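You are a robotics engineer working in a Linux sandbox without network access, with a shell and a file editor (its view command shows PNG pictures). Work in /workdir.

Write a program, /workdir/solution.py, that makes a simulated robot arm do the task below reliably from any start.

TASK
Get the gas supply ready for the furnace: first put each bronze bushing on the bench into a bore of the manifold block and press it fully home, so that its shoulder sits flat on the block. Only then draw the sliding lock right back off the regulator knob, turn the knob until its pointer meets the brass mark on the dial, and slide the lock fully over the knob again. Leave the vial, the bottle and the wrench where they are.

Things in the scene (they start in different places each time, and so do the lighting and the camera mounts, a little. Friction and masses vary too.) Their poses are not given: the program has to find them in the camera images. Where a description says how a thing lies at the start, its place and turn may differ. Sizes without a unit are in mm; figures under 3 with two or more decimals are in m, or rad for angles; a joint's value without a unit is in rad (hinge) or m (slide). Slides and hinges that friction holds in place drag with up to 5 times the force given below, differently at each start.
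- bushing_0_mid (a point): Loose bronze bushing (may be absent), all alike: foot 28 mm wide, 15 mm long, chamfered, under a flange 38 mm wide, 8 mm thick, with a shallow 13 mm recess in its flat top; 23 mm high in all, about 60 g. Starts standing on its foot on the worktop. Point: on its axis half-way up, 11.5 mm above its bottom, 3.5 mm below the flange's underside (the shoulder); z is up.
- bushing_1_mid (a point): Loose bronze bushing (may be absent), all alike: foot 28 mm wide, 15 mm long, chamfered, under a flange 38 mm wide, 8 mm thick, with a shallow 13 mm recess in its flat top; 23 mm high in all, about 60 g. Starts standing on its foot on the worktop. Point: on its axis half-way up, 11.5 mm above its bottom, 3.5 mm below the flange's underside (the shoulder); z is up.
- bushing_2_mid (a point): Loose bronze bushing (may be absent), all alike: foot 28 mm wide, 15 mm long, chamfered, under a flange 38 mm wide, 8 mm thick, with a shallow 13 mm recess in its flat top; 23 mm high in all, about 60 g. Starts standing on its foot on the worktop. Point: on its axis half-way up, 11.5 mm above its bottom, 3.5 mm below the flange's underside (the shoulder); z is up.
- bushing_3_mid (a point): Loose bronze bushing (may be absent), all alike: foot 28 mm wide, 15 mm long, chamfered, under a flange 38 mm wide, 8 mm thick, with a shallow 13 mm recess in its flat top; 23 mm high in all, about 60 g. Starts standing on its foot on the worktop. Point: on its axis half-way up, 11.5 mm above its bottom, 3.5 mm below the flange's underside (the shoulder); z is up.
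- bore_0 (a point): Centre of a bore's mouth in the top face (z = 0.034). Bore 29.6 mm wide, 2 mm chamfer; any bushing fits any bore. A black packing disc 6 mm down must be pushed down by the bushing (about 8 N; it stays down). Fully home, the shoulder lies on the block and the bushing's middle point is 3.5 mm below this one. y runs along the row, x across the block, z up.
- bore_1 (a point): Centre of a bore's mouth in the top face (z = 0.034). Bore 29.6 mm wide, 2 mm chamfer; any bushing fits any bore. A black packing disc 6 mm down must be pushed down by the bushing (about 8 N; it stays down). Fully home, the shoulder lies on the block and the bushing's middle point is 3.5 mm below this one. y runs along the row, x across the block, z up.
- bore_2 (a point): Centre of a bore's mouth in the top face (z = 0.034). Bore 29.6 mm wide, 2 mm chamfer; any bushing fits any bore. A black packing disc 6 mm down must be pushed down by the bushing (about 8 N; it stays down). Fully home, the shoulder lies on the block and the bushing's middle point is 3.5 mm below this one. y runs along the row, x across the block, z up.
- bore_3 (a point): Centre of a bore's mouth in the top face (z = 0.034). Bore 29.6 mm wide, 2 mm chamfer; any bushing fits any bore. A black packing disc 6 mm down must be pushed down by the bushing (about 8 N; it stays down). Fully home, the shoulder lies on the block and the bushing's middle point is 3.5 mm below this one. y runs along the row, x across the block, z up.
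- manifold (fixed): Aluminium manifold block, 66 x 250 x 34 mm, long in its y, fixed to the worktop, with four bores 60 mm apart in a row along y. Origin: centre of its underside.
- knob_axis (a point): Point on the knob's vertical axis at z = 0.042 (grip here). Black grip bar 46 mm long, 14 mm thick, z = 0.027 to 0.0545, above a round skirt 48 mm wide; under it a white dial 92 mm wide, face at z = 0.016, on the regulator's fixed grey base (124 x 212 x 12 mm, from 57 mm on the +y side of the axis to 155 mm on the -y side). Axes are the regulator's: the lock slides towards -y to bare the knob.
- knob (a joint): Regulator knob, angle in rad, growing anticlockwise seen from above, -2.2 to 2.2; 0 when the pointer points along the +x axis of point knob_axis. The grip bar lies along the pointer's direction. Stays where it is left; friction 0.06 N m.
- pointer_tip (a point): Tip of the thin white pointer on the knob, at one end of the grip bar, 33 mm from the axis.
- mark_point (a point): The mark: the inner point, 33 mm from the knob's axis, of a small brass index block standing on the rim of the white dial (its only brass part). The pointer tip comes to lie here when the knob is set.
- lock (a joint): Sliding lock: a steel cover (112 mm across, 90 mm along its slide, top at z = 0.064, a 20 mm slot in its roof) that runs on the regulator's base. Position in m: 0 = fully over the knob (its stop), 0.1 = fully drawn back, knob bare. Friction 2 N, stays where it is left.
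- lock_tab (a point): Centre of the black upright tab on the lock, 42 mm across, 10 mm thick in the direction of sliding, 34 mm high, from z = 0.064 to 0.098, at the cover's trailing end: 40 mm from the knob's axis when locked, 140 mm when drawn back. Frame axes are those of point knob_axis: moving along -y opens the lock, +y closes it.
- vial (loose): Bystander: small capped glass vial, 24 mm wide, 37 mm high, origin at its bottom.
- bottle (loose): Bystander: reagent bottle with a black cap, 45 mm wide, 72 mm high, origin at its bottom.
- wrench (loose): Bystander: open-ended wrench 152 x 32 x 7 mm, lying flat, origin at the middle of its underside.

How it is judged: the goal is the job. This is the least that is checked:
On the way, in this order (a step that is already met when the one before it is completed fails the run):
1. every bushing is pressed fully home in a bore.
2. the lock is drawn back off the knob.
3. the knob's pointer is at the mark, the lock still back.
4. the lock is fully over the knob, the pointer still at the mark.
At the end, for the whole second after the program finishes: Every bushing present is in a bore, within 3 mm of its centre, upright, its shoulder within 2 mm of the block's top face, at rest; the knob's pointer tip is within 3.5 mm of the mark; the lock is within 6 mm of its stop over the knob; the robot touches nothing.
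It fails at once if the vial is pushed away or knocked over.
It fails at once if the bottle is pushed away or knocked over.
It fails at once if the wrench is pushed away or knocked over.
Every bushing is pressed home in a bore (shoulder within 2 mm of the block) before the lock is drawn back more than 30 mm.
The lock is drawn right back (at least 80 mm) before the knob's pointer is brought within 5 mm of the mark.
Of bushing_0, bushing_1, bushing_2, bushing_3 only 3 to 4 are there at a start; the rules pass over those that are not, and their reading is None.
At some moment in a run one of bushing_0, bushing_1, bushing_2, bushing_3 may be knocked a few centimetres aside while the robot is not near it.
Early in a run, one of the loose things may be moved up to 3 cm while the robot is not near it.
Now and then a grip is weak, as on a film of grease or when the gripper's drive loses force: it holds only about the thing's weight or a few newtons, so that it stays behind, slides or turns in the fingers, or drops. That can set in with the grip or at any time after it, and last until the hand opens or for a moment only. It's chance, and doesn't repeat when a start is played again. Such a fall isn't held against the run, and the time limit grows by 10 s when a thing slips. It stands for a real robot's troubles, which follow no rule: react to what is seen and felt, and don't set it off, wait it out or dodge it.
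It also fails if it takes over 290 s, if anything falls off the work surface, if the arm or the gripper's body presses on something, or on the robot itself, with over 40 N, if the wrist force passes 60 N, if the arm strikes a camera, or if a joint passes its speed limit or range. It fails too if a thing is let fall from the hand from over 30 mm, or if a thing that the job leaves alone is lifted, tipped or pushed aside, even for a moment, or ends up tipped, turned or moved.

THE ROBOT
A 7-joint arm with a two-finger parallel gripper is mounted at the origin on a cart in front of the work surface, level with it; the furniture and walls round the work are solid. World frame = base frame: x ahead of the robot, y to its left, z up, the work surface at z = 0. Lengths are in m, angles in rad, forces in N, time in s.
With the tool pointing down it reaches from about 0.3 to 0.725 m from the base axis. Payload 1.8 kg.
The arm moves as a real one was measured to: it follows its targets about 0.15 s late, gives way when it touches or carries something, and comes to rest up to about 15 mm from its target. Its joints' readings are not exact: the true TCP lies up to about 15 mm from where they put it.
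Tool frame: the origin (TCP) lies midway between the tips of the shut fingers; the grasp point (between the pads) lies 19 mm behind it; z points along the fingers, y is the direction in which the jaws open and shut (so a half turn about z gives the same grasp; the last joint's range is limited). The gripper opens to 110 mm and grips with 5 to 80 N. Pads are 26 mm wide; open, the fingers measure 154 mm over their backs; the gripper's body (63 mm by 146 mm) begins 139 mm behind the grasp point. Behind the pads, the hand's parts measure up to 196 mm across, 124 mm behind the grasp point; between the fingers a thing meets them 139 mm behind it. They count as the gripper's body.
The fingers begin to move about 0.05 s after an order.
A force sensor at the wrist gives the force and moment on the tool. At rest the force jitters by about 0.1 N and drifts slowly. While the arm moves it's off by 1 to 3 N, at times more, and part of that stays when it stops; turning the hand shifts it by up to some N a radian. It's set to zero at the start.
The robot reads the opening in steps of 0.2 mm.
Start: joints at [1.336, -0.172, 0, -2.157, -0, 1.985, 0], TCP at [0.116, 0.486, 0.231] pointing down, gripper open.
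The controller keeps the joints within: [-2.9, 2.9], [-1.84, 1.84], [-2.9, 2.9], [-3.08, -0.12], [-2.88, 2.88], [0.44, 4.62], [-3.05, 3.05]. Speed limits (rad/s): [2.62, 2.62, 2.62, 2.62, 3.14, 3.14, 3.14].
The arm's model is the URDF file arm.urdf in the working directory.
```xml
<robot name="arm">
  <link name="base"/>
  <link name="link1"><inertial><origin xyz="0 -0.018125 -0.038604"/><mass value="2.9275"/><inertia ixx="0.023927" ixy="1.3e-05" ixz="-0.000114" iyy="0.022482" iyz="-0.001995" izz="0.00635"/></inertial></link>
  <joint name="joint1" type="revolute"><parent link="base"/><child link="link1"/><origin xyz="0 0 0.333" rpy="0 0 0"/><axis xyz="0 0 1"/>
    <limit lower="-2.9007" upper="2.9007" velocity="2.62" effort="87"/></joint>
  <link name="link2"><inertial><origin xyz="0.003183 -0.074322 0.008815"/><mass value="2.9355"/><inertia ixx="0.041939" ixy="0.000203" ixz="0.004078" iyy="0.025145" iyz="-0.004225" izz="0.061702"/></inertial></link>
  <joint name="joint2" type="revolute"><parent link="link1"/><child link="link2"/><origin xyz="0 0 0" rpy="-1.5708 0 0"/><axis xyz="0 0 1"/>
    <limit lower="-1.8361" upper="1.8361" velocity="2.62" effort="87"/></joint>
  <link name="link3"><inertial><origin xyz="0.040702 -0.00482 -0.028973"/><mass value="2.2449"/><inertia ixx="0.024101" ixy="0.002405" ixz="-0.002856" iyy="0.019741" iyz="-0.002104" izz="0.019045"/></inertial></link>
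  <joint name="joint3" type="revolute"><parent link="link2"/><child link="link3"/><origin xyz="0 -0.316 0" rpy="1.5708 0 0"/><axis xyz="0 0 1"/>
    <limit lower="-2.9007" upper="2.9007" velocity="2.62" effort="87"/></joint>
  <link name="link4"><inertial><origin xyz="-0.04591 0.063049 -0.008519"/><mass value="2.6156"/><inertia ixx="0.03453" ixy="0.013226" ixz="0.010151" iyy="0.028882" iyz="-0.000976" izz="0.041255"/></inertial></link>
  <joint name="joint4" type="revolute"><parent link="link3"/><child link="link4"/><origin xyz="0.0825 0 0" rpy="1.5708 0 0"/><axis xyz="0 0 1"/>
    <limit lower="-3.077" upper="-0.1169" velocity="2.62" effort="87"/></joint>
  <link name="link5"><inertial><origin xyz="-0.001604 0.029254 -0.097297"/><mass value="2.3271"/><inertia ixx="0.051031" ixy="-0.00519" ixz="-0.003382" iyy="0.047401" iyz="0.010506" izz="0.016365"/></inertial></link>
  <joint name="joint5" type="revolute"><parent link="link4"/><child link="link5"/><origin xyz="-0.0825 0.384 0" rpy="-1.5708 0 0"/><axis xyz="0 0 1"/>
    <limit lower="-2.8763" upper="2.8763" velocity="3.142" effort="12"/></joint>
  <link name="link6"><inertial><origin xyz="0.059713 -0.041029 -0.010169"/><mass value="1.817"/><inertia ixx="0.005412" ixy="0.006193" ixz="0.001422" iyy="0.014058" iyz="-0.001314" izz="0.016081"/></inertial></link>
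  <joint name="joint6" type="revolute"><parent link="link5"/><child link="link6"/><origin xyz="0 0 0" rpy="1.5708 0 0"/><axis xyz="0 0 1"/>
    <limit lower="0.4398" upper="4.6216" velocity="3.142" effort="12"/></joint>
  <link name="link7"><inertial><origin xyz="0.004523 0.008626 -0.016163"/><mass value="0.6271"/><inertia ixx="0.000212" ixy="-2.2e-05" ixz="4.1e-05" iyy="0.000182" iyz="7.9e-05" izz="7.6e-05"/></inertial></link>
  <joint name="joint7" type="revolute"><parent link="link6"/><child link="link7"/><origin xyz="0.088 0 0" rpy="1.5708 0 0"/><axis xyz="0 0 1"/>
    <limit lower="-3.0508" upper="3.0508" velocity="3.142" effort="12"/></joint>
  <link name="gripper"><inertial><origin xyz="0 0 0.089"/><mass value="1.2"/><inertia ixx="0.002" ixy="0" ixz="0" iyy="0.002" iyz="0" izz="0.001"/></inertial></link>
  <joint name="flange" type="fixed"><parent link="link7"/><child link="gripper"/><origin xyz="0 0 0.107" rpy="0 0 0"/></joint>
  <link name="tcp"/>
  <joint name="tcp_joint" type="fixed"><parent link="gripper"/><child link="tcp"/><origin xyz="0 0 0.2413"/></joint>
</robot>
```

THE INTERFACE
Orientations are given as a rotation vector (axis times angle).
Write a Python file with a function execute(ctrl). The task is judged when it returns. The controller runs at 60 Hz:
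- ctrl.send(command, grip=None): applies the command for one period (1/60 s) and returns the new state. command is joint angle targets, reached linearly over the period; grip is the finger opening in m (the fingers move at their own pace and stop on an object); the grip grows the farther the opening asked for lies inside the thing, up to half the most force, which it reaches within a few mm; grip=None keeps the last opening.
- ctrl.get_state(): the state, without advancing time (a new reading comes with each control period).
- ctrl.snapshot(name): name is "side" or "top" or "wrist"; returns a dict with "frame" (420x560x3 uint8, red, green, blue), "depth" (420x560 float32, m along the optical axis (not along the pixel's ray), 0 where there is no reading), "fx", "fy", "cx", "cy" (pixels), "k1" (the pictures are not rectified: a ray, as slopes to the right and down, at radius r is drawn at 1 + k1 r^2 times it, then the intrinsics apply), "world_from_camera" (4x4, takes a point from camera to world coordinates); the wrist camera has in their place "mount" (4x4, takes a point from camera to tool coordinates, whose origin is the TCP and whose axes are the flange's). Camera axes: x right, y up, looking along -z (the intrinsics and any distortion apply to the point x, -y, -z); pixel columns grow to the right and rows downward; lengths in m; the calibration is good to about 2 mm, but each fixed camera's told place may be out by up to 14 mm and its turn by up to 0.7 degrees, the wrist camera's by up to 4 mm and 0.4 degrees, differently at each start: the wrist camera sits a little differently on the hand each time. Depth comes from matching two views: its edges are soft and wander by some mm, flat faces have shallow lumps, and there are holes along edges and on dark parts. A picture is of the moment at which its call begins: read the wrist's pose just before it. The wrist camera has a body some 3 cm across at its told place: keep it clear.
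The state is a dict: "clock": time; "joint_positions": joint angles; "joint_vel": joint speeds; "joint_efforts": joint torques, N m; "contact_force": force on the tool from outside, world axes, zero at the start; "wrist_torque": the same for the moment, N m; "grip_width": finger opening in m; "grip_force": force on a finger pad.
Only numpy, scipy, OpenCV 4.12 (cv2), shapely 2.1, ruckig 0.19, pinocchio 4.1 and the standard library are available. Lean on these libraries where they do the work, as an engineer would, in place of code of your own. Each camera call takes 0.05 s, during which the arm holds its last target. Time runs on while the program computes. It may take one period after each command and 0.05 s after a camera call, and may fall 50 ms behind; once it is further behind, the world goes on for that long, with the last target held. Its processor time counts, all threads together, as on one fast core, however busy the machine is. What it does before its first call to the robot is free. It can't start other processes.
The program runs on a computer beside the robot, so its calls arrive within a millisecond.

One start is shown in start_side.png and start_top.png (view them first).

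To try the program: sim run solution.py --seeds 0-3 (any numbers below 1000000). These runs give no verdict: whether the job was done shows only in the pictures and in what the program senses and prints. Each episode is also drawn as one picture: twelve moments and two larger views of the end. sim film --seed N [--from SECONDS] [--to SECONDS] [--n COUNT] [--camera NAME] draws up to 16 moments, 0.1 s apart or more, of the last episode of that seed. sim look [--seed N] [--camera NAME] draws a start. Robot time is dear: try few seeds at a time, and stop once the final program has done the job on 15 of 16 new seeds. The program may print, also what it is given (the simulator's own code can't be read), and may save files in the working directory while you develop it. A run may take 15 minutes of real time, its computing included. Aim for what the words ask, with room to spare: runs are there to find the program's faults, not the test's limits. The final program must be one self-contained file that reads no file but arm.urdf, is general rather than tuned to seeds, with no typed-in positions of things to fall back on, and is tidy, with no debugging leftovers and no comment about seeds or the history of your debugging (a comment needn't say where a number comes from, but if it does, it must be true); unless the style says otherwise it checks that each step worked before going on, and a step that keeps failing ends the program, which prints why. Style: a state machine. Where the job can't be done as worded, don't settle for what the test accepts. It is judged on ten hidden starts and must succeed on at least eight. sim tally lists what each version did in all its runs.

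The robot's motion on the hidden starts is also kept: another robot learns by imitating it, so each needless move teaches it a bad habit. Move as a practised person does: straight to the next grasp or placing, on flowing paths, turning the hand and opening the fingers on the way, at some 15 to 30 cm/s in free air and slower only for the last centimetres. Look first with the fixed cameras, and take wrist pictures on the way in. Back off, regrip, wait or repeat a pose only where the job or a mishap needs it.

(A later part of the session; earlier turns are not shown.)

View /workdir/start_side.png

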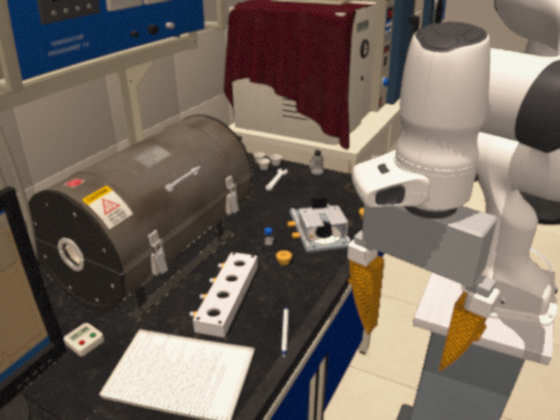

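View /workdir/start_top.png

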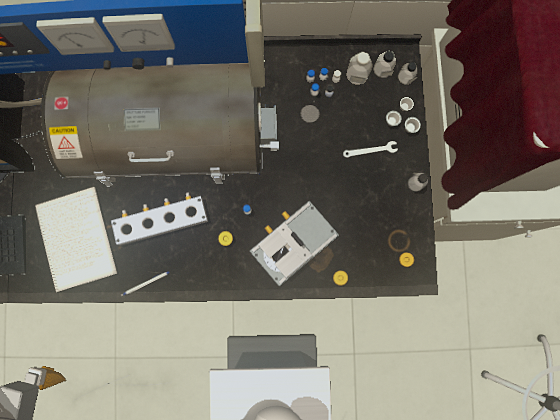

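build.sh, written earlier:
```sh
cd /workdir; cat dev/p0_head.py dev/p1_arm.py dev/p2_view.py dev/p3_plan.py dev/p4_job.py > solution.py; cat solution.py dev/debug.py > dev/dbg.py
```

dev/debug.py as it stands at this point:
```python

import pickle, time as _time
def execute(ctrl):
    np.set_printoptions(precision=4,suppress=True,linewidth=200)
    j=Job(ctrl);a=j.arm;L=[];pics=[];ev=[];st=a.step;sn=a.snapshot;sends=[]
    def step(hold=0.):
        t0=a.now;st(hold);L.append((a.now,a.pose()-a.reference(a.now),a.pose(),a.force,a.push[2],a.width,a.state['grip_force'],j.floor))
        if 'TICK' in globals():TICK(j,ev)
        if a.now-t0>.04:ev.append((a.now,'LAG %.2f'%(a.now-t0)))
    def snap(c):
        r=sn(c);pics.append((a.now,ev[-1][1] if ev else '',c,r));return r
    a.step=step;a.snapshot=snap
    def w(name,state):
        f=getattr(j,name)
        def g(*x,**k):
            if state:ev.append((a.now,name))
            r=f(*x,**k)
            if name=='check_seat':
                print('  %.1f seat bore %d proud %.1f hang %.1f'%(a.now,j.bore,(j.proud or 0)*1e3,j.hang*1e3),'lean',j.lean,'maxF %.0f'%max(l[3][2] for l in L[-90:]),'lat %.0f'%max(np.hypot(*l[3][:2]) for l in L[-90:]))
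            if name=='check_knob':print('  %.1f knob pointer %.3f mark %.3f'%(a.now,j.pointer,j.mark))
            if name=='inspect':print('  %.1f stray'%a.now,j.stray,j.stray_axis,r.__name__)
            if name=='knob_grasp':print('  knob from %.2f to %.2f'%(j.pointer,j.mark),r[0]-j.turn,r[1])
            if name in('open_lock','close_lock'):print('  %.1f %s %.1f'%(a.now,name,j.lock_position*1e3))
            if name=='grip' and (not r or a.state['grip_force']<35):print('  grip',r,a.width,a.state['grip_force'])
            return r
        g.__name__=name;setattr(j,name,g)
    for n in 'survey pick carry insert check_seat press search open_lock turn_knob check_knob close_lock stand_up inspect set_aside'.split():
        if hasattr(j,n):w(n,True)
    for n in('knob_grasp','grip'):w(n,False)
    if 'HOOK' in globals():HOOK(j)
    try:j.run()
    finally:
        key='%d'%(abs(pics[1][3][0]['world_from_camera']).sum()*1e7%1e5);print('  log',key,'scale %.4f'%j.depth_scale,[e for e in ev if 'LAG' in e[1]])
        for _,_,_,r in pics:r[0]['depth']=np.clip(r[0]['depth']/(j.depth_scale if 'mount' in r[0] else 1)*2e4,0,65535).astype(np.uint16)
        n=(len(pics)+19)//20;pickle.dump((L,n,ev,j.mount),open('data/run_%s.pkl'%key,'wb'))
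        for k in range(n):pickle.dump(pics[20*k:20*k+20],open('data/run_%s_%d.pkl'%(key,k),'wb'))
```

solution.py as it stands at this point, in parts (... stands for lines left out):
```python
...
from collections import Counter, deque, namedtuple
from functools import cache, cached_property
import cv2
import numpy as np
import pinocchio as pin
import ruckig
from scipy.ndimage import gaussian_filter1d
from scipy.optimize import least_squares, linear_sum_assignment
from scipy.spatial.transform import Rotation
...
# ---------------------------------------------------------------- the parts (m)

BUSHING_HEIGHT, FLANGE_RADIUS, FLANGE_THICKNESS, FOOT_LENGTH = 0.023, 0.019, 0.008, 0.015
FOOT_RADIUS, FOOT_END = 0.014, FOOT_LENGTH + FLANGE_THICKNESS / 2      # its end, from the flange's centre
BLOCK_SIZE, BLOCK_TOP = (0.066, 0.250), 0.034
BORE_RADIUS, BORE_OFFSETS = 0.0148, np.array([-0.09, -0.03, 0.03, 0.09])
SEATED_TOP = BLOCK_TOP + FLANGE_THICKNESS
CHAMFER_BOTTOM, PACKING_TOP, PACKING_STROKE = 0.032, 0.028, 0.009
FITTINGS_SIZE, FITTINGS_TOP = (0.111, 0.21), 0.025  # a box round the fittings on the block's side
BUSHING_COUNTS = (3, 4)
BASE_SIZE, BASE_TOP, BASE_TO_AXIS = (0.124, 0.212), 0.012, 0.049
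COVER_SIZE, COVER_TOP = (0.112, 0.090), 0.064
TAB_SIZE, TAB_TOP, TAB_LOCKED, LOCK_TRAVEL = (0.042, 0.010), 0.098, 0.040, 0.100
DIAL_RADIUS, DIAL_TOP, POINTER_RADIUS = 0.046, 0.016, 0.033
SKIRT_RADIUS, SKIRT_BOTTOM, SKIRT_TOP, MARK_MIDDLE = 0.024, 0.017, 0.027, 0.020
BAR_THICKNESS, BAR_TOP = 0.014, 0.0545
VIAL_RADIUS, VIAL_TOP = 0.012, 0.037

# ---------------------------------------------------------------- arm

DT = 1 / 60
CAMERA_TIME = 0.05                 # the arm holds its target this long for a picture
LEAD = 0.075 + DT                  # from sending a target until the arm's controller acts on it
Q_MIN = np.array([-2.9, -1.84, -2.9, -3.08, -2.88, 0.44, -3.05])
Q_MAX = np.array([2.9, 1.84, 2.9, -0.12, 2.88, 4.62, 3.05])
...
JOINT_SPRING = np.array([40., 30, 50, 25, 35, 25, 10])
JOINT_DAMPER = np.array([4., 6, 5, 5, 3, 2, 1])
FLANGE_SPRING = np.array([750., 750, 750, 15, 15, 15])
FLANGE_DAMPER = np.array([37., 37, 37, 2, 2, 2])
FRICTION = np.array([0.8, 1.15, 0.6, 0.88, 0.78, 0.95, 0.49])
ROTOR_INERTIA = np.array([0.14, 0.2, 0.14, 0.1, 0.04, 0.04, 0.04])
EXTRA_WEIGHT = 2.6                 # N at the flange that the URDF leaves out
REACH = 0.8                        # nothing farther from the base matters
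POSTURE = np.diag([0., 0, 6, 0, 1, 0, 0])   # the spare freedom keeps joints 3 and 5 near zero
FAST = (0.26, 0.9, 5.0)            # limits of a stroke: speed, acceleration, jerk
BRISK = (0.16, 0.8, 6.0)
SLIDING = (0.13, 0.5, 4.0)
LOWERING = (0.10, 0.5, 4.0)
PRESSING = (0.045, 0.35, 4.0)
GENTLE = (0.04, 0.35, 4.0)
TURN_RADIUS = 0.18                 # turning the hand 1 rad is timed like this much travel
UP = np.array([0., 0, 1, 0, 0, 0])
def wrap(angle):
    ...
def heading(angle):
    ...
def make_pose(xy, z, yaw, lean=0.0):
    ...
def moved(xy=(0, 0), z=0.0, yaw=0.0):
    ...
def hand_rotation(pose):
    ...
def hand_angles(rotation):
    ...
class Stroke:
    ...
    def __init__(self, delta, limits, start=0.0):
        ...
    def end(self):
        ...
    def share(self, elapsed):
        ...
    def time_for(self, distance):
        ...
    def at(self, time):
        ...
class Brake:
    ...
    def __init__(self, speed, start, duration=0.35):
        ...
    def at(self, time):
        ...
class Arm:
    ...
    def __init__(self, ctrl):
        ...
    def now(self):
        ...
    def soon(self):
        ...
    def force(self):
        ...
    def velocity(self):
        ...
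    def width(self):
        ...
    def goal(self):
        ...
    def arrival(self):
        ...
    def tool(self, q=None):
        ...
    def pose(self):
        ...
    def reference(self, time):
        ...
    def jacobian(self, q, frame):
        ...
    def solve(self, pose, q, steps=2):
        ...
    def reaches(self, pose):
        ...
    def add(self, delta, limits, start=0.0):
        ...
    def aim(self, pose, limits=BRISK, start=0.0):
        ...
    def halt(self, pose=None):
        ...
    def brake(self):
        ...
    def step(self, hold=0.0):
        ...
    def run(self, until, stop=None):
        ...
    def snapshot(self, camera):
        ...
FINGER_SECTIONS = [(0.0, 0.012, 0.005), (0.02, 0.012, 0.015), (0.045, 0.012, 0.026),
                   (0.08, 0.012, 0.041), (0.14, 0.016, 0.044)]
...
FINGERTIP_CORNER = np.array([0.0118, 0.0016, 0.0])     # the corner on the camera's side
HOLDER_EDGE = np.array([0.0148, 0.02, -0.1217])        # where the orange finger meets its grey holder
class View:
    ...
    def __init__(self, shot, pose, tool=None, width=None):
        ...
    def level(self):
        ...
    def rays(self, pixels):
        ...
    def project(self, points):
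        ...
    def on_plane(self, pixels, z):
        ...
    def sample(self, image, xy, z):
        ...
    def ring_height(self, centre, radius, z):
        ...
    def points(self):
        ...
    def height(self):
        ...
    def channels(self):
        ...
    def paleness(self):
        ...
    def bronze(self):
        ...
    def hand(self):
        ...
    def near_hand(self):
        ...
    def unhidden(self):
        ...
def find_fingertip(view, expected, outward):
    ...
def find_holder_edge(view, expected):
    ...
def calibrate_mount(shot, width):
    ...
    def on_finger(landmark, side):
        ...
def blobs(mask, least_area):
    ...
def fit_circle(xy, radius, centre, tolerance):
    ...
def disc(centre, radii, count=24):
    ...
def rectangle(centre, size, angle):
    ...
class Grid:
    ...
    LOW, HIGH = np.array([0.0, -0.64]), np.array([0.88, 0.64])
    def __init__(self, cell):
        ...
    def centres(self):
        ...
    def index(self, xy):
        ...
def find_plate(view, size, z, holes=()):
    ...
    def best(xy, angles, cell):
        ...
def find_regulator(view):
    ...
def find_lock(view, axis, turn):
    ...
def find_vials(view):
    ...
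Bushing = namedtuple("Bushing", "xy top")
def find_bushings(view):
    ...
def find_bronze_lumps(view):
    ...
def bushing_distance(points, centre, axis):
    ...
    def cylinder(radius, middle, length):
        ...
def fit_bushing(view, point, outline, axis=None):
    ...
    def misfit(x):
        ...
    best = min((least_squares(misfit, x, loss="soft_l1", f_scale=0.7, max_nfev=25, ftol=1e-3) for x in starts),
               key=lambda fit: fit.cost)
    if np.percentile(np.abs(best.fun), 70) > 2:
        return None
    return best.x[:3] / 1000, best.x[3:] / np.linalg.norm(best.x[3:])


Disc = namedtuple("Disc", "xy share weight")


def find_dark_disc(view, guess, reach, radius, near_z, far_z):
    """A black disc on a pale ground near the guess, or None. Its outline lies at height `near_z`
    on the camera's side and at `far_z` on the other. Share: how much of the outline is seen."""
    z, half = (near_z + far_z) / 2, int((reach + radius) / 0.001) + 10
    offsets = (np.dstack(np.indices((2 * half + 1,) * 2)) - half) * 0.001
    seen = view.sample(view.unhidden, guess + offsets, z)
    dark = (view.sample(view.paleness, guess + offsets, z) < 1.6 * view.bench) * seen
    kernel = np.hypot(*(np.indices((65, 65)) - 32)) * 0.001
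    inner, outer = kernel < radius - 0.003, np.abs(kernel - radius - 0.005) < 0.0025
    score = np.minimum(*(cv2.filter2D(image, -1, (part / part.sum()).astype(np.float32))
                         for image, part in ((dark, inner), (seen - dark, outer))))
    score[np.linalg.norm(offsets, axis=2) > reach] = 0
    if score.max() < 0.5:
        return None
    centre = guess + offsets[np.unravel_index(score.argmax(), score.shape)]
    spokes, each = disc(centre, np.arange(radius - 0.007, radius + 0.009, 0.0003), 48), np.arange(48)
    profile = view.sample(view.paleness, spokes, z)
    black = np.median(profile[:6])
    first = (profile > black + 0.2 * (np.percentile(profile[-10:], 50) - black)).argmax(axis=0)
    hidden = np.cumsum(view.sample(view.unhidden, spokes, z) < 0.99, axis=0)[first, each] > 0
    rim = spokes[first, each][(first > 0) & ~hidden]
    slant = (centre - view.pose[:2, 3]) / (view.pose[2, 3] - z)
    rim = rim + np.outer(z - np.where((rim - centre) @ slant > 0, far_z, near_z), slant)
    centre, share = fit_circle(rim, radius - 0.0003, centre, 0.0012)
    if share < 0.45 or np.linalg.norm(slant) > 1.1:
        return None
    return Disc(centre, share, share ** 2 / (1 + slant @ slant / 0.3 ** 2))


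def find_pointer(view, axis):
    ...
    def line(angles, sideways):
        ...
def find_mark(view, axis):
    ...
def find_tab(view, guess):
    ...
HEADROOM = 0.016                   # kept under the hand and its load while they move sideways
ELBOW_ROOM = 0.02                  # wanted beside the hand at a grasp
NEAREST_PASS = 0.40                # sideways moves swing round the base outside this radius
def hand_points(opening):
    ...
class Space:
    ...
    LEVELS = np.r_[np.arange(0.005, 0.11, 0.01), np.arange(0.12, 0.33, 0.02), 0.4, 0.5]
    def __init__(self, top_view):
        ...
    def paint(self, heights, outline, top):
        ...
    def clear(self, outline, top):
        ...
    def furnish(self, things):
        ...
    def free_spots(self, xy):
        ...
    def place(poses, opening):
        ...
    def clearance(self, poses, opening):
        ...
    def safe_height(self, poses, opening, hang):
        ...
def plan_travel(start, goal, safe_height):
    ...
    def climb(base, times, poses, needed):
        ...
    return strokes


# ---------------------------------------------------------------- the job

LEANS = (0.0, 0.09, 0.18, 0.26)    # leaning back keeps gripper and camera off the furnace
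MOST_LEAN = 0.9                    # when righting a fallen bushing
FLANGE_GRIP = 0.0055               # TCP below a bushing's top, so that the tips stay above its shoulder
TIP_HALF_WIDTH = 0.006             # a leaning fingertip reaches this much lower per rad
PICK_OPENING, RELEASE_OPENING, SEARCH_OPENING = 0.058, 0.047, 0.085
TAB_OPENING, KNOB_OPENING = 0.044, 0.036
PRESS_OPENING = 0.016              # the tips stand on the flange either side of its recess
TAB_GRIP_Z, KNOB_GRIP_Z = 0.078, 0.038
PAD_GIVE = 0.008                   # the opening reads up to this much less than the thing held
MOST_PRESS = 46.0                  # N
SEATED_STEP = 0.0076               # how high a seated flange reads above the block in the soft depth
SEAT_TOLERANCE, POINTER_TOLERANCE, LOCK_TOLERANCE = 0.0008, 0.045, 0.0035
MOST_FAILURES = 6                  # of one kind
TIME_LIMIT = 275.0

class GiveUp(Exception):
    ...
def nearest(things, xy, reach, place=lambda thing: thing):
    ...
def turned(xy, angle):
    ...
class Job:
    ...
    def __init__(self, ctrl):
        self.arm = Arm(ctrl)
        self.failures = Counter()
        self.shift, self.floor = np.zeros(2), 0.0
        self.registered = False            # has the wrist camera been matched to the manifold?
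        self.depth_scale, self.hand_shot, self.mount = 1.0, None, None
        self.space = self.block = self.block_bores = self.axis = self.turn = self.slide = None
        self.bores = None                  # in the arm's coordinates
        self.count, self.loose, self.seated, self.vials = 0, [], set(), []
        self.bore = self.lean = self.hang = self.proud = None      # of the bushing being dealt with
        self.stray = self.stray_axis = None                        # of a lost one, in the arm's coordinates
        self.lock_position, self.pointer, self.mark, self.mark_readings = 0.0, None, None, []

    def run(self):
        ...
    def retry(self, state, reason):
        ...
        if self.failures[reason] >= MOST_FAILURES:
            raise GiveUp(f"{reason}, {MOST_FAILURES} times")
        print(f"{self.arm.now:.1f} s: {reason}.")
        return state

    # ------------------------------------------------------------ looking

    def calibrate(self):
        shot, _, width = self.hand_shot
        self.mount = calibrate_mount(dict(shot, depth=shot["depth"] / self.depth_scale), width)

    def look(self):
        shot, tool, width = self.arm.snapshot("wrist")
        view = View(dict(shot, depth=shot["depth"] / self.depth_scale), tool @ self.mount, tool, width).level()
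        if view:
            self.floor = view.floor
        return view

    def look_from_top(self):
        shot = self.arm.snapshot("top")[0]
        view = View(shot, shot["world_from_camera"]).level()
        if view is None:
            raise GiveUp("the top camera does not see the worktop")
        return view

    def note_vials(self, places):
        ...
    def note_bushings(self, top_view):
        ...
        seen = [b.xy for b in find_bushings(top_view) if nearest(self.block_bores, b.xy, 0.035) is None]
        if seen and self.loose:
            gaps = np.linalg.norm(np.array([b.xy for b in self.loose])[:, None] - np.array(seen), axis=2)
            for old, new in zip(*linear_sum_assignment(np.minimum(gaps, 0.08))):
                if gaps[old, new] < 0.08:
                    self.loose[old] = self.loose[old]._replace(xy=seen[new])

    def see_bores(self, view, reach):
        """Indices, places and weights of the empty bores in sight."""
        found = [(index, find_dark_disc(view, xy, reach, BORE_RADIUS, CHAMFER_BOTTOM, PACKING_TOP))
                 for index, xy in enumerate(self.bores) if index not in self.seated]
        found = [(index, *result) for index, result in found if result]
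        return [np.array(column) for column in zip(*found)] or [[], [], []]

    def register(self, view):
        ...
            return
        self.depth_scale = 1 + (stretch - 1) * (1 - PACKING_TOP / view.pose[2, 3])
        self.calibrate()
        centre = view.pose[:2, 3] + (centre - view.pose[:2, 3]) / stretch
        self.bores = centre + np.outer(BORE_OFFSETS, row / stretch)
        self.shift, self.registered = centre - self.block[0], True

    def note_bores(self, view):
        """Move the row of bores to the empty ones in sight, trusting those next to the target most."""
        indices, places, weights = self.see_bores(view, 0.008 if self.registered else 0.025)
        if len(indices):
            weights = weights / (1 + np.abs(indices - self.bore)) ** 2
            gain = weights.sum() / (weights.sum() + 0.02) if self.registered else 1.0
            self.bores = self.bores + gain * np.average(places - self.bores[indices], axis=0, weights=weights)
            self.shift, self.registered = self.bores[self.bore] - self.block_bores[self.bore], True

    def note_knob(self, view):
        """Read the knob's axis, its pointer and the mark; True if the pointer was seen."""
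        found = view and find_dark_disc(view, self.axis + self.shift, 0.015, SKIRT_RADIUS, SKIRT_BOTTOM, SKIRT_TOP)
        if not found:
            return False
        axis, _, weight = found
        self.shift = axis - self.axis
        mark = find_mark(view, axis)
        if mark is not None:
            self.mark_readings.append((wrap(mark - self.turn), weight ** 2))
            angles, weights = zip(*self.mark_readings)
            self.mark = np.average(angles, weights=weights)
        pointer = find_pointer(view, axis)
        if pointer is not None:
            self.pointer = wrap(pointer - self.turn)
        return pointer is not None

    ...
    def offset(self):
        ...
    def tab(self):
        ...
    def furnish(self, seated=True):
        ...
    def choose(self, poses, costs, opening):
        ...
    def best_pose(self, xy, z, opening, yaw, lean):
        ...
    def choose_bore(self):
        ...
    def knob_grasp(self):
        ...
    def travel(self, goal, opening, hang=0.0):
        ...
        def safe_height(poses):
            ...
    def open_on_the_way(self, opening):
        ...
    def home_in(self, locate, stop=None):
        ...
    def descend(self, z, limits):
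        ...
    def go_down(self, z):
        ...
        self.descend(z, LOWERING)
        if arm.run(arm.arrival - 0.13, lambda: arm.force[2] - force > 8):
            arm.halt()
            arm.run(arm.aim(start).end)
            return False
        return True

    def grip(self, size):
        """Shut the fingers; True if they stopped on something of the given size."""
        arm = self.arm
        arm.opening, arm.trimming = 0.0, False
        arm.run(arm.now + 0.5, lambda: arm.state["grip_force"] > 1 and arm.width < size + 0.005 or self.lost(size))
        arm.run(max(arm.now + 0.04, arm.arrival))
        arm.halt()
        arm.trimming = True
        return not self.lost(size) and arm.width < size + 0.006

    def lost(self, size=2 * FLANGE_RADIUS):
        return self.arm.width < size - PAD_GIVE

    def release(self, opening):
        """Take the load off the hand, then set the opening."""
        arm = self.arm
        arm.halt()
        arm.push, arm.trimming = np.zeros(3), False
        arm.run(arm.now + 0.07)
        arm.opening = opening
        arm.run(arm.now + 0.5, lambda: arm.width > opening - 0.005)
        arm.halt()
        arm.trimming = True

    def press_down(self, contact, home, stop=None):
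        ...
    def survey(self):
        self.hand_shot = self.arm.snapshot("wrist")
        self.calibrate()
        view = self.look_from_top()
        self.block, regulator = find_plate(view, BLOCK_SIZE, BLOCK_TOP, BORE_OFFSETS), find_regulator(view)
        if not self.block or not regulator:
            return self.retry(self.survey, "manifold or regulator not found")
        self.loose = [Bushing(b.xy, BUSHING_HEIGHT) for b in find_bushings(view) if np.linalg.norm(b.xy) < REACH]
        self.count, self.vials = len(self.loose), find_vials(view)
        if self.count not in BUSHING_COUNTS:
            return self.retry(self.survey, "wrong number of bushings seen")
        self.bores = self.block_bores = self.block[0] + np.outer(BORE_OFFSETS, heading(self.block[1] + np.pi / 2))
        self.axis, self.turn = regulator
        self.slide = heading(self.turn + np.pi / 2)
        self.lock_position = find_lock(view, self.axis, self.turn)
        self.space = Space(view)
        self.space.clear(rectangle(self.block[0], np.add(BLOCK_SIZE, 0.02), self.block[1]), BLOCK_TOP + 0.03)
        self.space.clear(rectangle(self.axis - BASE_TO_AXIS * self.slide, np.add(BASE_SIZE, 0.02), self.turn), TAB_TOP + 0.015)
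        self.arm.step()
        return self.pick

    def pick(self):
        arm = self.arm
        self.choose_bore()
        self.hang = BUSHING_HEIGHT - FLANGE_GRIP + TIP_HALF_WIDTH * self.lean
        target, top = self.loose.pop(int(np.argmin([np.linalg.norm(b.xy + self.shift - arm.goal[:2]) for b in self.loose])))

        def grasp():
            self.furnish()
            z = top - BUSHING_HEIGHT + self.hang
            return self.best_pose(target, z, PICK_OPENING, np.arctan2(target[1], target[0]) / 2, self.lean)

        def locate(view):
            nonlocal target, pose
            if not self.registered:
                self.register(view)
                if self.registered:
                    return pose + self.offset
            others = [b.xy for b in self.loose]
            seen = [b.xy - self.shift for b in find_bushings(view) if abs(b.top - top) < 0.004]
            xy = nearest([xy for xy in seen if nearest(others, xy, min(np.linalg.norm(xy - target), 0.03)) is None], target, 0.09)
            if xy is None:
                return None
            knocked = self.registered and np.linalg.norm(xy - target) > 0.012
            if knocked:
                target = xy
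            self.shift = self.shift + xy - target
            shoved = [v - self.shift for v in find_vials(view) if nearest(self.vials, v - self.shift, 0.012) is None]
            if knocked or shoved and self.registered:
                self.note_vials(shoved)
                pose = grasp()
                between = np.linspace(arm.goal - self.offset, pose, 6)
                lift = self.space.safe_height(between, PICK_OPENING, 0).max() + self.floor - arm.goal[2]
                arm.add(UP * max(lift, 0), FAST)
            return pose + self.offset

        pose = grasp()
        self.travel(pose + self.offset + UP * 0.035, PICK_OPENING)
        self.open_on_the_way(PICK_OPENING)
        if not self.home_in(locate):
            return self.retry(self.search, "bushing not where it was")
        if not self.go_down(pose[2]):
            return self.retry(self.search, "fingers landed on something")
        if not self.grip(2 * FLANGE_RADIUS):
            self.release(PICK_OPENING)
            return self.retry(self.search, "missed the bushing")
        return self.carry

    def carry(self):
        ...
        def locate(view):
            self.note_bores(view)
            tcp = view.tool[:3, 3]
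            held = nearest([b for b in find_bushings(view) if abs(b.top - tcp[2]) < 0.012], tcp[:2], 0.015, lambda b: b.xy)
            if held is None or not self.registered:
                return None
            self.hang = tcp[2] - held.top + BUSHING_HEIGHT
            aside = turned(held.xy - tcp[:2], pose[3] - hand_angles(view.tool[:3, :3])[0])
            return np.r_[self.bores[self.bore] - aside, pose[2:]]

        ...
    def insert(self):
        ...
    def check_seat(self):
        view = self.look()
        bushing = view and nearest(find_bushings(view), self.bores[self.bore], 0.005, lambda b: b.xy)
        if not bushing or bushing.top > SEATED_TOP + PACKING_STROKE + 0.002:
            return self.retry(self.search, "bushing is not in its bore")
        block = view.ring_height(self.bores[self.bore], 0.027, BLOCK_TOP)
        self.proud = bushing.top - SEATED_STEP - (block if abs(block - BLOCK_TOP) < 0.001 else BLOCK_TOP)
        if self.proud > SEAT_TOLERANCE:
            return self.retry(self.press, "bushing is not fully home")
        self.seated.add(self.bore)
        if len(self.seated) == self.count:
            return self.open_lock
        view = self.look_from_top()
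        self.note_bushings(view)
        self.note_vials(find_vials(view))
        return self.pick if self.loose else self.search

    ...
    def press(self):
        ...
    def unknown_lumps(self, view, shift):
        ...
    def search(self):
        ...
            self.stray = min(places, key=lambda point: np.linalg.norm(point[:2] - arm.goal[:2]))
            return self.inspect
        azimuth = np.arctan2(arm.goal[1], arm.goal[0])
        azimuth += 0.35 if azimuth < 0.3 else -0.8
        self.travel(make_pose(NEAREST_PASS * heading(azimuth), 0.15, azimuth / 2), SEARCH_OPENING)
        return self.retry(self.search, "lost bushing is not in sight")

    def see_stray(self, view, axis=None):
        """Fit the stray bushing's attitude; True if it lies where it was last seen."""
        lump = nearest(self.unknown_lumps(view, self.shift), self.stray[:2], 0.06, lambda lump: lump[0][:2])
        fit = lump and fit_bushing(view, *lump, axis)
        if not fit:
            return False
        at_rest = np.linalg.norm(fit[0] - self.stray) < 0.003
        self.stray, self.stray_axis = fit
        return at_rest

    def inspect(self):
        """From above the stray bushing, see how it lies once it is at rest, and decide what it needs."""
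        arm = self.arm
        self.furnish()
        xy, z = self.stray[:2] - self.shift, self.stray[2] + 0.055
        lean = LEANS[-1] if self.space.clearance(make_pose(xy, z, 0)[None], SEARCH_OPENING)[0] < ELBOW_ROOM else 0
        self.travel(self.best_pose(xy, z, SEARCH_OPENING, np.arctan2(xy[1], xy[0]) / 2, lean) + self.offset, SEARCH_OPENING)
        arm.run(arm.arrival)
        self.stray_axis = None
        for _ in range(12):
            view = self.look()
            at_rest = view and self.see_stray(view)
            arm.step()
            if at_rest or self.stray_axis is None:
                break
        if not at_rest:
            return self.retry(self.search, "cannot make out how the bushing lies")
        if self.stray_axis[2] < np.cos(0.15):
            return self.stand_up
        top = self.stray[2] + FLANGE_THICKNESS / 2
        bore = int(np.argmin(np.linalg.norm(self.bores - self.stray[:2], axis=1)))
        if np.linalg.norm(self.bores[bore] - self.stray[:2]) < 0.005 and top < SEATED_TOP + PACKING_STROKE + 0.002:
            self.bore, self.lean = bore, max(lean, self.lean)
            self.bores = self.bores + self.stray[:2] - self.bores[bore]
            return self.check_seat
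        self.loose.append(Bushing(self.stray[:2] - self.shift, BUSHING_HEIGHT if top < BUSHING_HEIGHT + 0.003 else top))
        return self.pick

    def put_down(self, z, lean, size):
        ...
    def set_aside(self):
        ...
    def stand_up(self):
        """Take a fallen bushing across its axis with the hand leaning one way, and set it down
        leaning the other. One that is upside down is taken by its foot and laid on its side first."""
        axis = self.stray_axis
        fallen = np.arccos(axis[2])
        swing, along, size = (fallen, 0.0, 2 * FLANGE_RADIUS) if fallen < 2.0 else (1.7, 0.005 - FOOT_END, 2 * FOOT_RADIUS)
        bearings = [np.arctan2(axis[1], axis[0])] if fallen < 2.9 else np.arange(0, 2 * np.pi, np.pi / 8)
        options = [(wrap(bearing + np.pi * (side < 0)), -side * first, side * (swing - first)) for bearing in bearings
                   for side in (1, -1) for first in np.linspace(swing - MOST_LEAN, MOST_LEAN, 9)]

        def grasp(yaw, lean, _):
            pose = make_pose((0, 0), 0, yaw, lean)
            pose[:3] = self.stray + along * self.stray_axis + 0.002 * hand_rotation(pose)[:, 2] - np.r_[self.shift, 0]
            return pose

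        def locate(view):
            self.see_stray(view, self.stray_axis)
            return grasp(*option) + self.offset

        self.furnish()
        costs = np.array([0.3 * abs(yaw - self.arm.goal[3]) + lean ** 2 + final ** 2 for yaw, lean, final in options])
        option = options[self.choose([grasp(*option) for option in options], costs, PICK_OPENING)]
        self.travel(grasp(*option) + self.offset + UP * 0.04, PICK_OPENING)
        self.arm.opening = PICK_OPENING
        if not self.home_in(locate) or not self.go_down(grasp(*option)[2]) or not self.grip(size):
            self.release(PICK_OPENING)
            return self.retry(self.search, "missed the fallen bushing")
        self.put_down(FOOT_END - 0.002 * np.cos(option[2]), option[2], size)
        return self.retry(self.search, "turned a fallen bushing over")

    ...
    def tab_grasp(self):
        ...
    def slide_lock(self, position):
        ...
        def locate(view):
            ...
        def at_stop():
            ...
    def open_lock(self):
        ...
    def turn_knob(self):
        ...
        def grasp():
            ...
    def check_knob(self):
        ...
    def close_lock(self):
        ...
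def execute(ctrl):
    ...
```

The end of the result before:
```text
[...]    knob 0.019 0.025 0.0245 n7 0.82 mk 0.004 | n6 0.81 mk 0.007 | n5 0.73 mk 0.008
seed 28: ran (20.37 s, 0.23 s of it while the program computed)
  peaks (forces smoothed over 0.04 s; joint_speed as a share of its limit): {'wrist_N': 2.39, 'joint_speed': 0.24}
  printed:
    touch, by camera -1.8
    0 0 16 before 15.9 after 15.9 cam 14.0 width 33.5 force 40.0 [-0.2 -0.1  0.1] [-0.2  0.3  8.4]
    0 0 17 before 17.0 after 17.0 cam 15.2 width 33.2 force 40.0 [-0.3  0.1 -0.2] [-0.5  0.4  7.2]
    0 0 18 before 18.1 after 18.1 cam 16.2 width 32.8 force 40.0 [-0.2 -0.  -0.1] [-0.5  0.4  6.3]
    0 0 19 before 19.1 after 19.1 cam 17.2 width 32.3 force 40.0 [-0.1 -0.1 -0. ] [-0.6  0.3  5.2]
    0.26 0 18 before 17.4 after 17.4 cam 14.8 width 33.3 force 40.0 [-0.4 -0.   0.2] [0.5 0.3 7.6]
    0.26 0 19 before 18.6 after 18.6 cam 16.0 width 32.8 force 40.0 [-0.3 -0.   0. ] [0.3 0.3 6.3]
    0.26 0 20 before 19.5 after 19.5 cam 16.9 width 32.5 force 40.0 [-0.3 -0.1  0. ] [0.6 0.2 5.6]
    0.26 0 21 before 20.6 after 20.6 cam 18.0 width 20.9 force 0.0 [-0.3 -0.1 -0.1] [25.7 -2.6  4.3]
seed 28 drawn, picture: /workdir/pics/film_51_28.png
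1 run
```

```bash
cd /workdir; python3 - <<'E'
exec(open('dev/ed.py').read())
edit('p2_view','black + 0.2 *','black + 0.45 *','Disc = namedtuple("Disc", "xy share weight")\n\n\n','','''    """A black disc on a pale ground near the guess, or None. Its outline lies at height `near_z`
    on the camera's side and at `far_z` on the other. Share: how much of the outline is seen."""''','''    """Centre of a black disc on a pale ground near the guess, and how far to trust it; or None.
    Its outline lies at height `near_z` on the camera's side and at `far_z` on the other."""''','return Disc(centre, share, share ** 2 / (1 + slant @ slant / 0.3 ** 2))','return centre, share ** 3 / (1 + slant @ slant / 0.3 ** 2)')
edit('p0_head',"CHAMFER_BOTTOM, PACKING_TOP, PACKING_STROKE = 0.032, 0.028, 0.009","BORE_OUTLINE = 0.031                                # height at which a bore's dark outline appears\nPACKING_STROKE = 0.009",'0.024, 0.017, 0.027, 0.020','0.024, 0.018, 0.026, 0.020')
between('p4_job','    def calibrate(self)','    def look_from_top','''    def look(self):
        shot, tool, width = self.arm.snapshot("wrist")
        view = View(shot, tool @ self.mount, tool, width).level()
        if view:
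            self.floor = view.floor
        return view

''')
between('p4_job','    def see_bores','    def note_knob','''    def note_bores(self, view):
        """Fit the row of bores to the empty ones in sight, trusting those by the target bore most."""
        if not self.registered:
            across = heading(self.block[1])
            self.bores = self.block_bores + (self.shift @ across) * across
        reach = 0.008 if self.registered else 0.029
        found = [(index, find_dark_disc(view, xy, reach, BORE_RADIUS, BORE_OUTLINE, BORE_OUTLINE))
                 for index, xy in enumerate(self.bores) if index not in self.seated]
        found = [(index, *result) for index, result in found if result]
        if len(found) < (1 if self.registered else 2):
            return
        indices, places, weights = (np.array(column) for column in zip(*found))
        offsets = BORE_OFFSETS[indices] - np.average(BORE_OFFSETS[indices], weights=weights)
        self.row = self.row + (weights * offsets) @ places
        self.bores = self.bores.mean(axis=0) + np.outer(BORE_OFFSETS, self.row / np.linalg.norm(self.row))
        weights = weights / (1 + np.abs(indices - self.bore)) ** 2
        gain = weights.sum() / (weights.sum() + 0.02) if self.registered else 1.0
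        self.bores = self.bores + gain * np.average(places - self.bores[indices], axis=0, weights=weights)
        self.shift, self.registered = self.bores[self.bore] - self.block_bores[self.bore], True

''')
between('p4_job','    def grip(self','    def release','''    def grip(self, size):
        """Shut the fingers, slowly once they touch so that the soft tips do not ride up on an edge.
        True if they stopped on something of the given size."""
        arm = self.arm
        arm.opening = size - 0.002
        arm.run(arm.now + 0.2, lambda: arm.width < size + 0.003)
        arm.trimming = False
        while arm.opening > 0 and arm.state["grip_force"] < 35 and not self.lost(size) and arm.opening > arm.width - 0.008:
            arm.opening = max(arm.opening - 0.07 * DT, 0)
            arm.step()
        arm.opening = 0.0
        arm.run(max(arm.now + DT / 2, arm.arrival))
        arm.halt()
        arm.trimming = True
        return not self.lost(size) and arm.width < size + 0.006

    def lost(self, size=2 * FLANGE_RADIUS):
        return self.arm.width < max(size - PAD_GIVE, 0.4 * size)

''')
edit('p4_job','axis, _, weight = found','axis, weight = found','PAD_GIVE = 0.008','PAD_GIVE = 0.013','FLANGE_GRIP = 0.0055','FLANGE_GRIP = 0.0073','TIP_HALF_WIDTH = 0.006 ','TIP_HALF_WIDTH = 0.0055',
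'self.depth_scale, self.hand_shot, self.mount = 1.0, None, None','self.mount = None                  # of the wrist camera\n        self.grip_trim = 0.0               # added to the height of the grip on a flange',
'self.bores = None                  #','self.bores = self.row = None       #',
'''        self.hand_shot = self.arm.snapshot("wrist")
        self.calibrate()
''','''        shot, _, width = self.arm.snapshot("wrist")
        self.mount = calibrate_mount(shot, width)
''','        self.axis, self.turn = regulator\n','        self.row = 2e-5 * heading(self.block[1] + np.pi / 2)      # a weak prior for the wrist camera\n        self.axis, self.turn = regulator\n',
'self.register(view)','self.note_bores(view)','FLANGE_GRIP + TIP_HALF_WIDTH * self.lean\n','FLANGE_GRIP + TIP_HALF_WIDTH * self.lean + self.grip_trim\n',
'''            return self.best_pose(target, z, PICK_OPENING, np.arctan2(target[1], target[0]) / 2, self.lean)
''','''            pose = self.best_pose(target, z, PICK_OPENING, np.arctan2(target[1], target[0]) / 2, self.lean)
            return pose + moved(0.012 * pose[4:])          # leaning, grip nearer the tips' low corners
''','''            self.release(PICK_OPENING)
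            return self.retry(self.search, "missed the bushing")''','''            self.release(PICK_OPENING)
            self.grip_trim -= 0.001
            return self.retry(self.search, "missed the bushing")''',
'''        if self.proud > SEAT_TOLERANCE:
''','''        if 0.0004 < self.proud < 0.003:                    # the fingertips met the block first
            self.grip_trim = min(self.grip_trim + self.proud, 0.0015)
        if self.proud > SEAT_TOLERANCE:
''',
'''        lean = LEANS[-1] if self.space.clearance(make_pose(xy, z, 0)[None], SEARCH_OPENING)[0] < ELBOW_ROOM else 0
        self.travel(self.best_pose(xy, z, SEARCH_OPENING, np.arctan2(xy[1], xy[0]) / 2, lean) + self.offset, SEARCH_OPENING)
''','''        self.travel(self.best_pose(xy, z, SEARCH_OPENING, np.arctan2(xy[1], xy[0]) / 2, self.lean) + self.offset, SEARCH_OPENING)
''','self.bore, self.lean = bore, max(lean, self.lean)','self.bore = bore','at_rest = view and self.see_stray(view)','at_rest = view and self.see_stray(view)','self.see_stray(view, self.stray_axis)','self.see_stray(view)','def see_stray(self, view, axis=None)','def see_stray(self, view)','fit_bushing(view, *lump, axis)','fit_bushing(view, *lump, self.stray_axis)')
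edit('debug',"'scale %.4f'%j.depth_scale,","'trim %.1f'%(j.grip_trim*1e3),","/(j.depth_scale if 'mount' in r[0] else 1)","","'lean',j.lean,","'lean',j.lean,'w %.1f'%(min(l[5] for l in L[-60:])*1e3),")
E
sh dev/build.sh; sim run dev/dbg.py --seeds 25,3,28,4
```

```text
seed 25: ran (43.09 s, 0.28 s of it while the program computed)
  peaks (forces smoothed over 0.04 s; joint_speed as a share of its limit): {'wrist_N': 18.55, 'joint_speed': 0.68}
  printed:
      7.4 seat bore 3 proud -0.2 hang 16.5 lean 0.0 w 33.5 maxF 22 lat 5
      14.0 seat bore 2 proud -0.2 hang 16.6 lean 0.0 w 33.3 maxF 19 lat 4
      20.3 seat bore 1 proud -0.3 hang 16.4 lean 0.0 w 33.5 maxF 22 lat 6
      26.7 seat bore 0 proud -0.3 hang 16.3 lean 0.0 w 33.5 maxF 18 lat 5
      31.3 open_lock 100.0
      knob from -1.16 to 0.99 0.0 [0. 0.]
      37.3 knob pointer 1.005 mark 0.988
      41.8 close_lock -2.1
    Done after 41.8 s.
      log 78672 trim 0.0 [(0.425, 'LAG 0.24')]
seed 3: ran (45.23 s, 0.28 s of it while the program computed)
  peaks (forces smoothed over 0.04 s; joint_speed as a share of its limit): {'wrist_N': 19.69, 'joint_speed': 0.49}
  printed:
      6.5 seat bore 3 proud -0.3 hang 16.9 lean 0.0 w 33.3 maxF 19 lat 3
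      13.3 seat bore 2 proud -0.4 hang 16.7 lean 0.0 w 33.3 maxF 20 lat 5
      20.4 seat bore 1 proud -0.3 hang 16.7 lean 0.0 w 33.3 maxF 23 lat 5
      27.8 seat bore 0 proud -0.2 hang 16.2 lean 0.0 w 33.5 maxF 27 lat 5
      31.8 open_lock 100.0
      knob from -1.10 to 0.52 0.0 [0.1768 0.1768]
    33.7 s: knob not seen.
      knob from -1.16 to 0.52 0.0 [0.1768 0.1768]
    34.1 s: knob not seen.
      knob from -1.16 to 0.51 0.0 [0.1768 0.1768]
    34.4 s: knob not seen.
      knob from -1.16 to 0.51 0.0 [0.1768 0.1768]
    34.7 s: knob not seen.
      knob from -1.16 to 0.51 0.0 [0.1768 0.1768]
    35.0 s: knob not seen.
      knob from -1.16 to 0.51 0.0 [0.1768 0.1768]
      39.9 knob pointer 0.486 mark 0.511
      43.9 close_lock -1.6
    Done after 43.9 s.
      log 34799 trim 0.0 [(0.4333, 'LAG 0.24')]
seed 28: ran (34.95 s, 0.33 s of it while the program computed)
  peaks (forces smoothed over 0.04 s; joint_speed as a share of its limit): {'wrist_N': 18.02, 'joint_speed': 0.69}
  printed:
      6.1 seat bore 2 proud -0.2 hang 18.4 lean 0.26 w 32.3 maxF 19 lat 5
      12.8 seat bore 1 proud -0.2 hang 17.8 lean 0.18 w 32.5 maxF 22 lat 5
      19.6 seat bore 0 proud -0.3 hang 16.8 lean 0.09 w 32.8 maxF 24 lat 5
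      24.2 open_lock 100.0
      knob from -0.82 to 0.88 0.0 [0. 0.]
      29.2 knob pointer 0.857 mark 0.881
      33.6 close_lock -2.2
    Done after 33.6 s.
      log 98019 trim 0.0 [(0.4333, 'LAG 0.24')]
seed 4: ran (50.67 s, 1.0 s of it while the program computed)
  peaks (forces smoothed over 0.04 s; joint_speed as a share of its limit): {'wrist_N': 3.45, 'joint_speed': 0.46}
  printed:
    6.1 s: bushing does not sit square in the fingers.
      10.8 stray [0.4937 0.3208 0.0186] [-0.0002 -0.0028  1.    ] pick
    13.8 s: bushing does not sit square in the fingers.
      18.5 stray [0.4891 0.3212 0.0187] [-0.0095 -0.0002  1.    ] pick
    21.5 s: bushing does not sit square in the fingers.
      26.2 stray [0.489  0.3211 0.0186] [0.0003 0.002  1.    ] pick
    29.2 s: bushing does not sit square in the fingers.
      33.9 stray [0.489  0.3213 0.0187] [-0.0052 -0.0026  1.    ] pick
    36.9 s: bushing does not sit square in the fingers.
      41.6 stray [0.489  0.3212 0.0186] [ 0.0019 -0.0043  1.    ] pick
      grip True 0.027018 29.62658241391182
    43.3 s: bushing slipped out of the fingers.
      45.5 stray [0.5149 0.3249 0.0185] [-0.0115  0.0093  0.9999] pick
    Gave up in state carry: bushing does not sit square in the fingers, 6 times.
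      log 43147 trim 0.0 [(0.425, 'LAG 0.24'), (10.7, 'LAG 0.12'), (18.4167, 'LAG 0.17'), (26.1167, 'LAG 0.13'), (33.8167, 'LAG 0.13'), (41.5, 'LAG 0.13'), (45.3667, 'LAG 0.13')]
seed 3 drawn, picture: /workdir/pics/film_55_3.png
seed 4 drawn, picture: /workdir/pics/film_55_4.png
seed 25 drawn, picture: /workdir/pics/film_55_25.png
seed 28 drawn, picture: /workdir/pics/film_55_28.png
4 run
```

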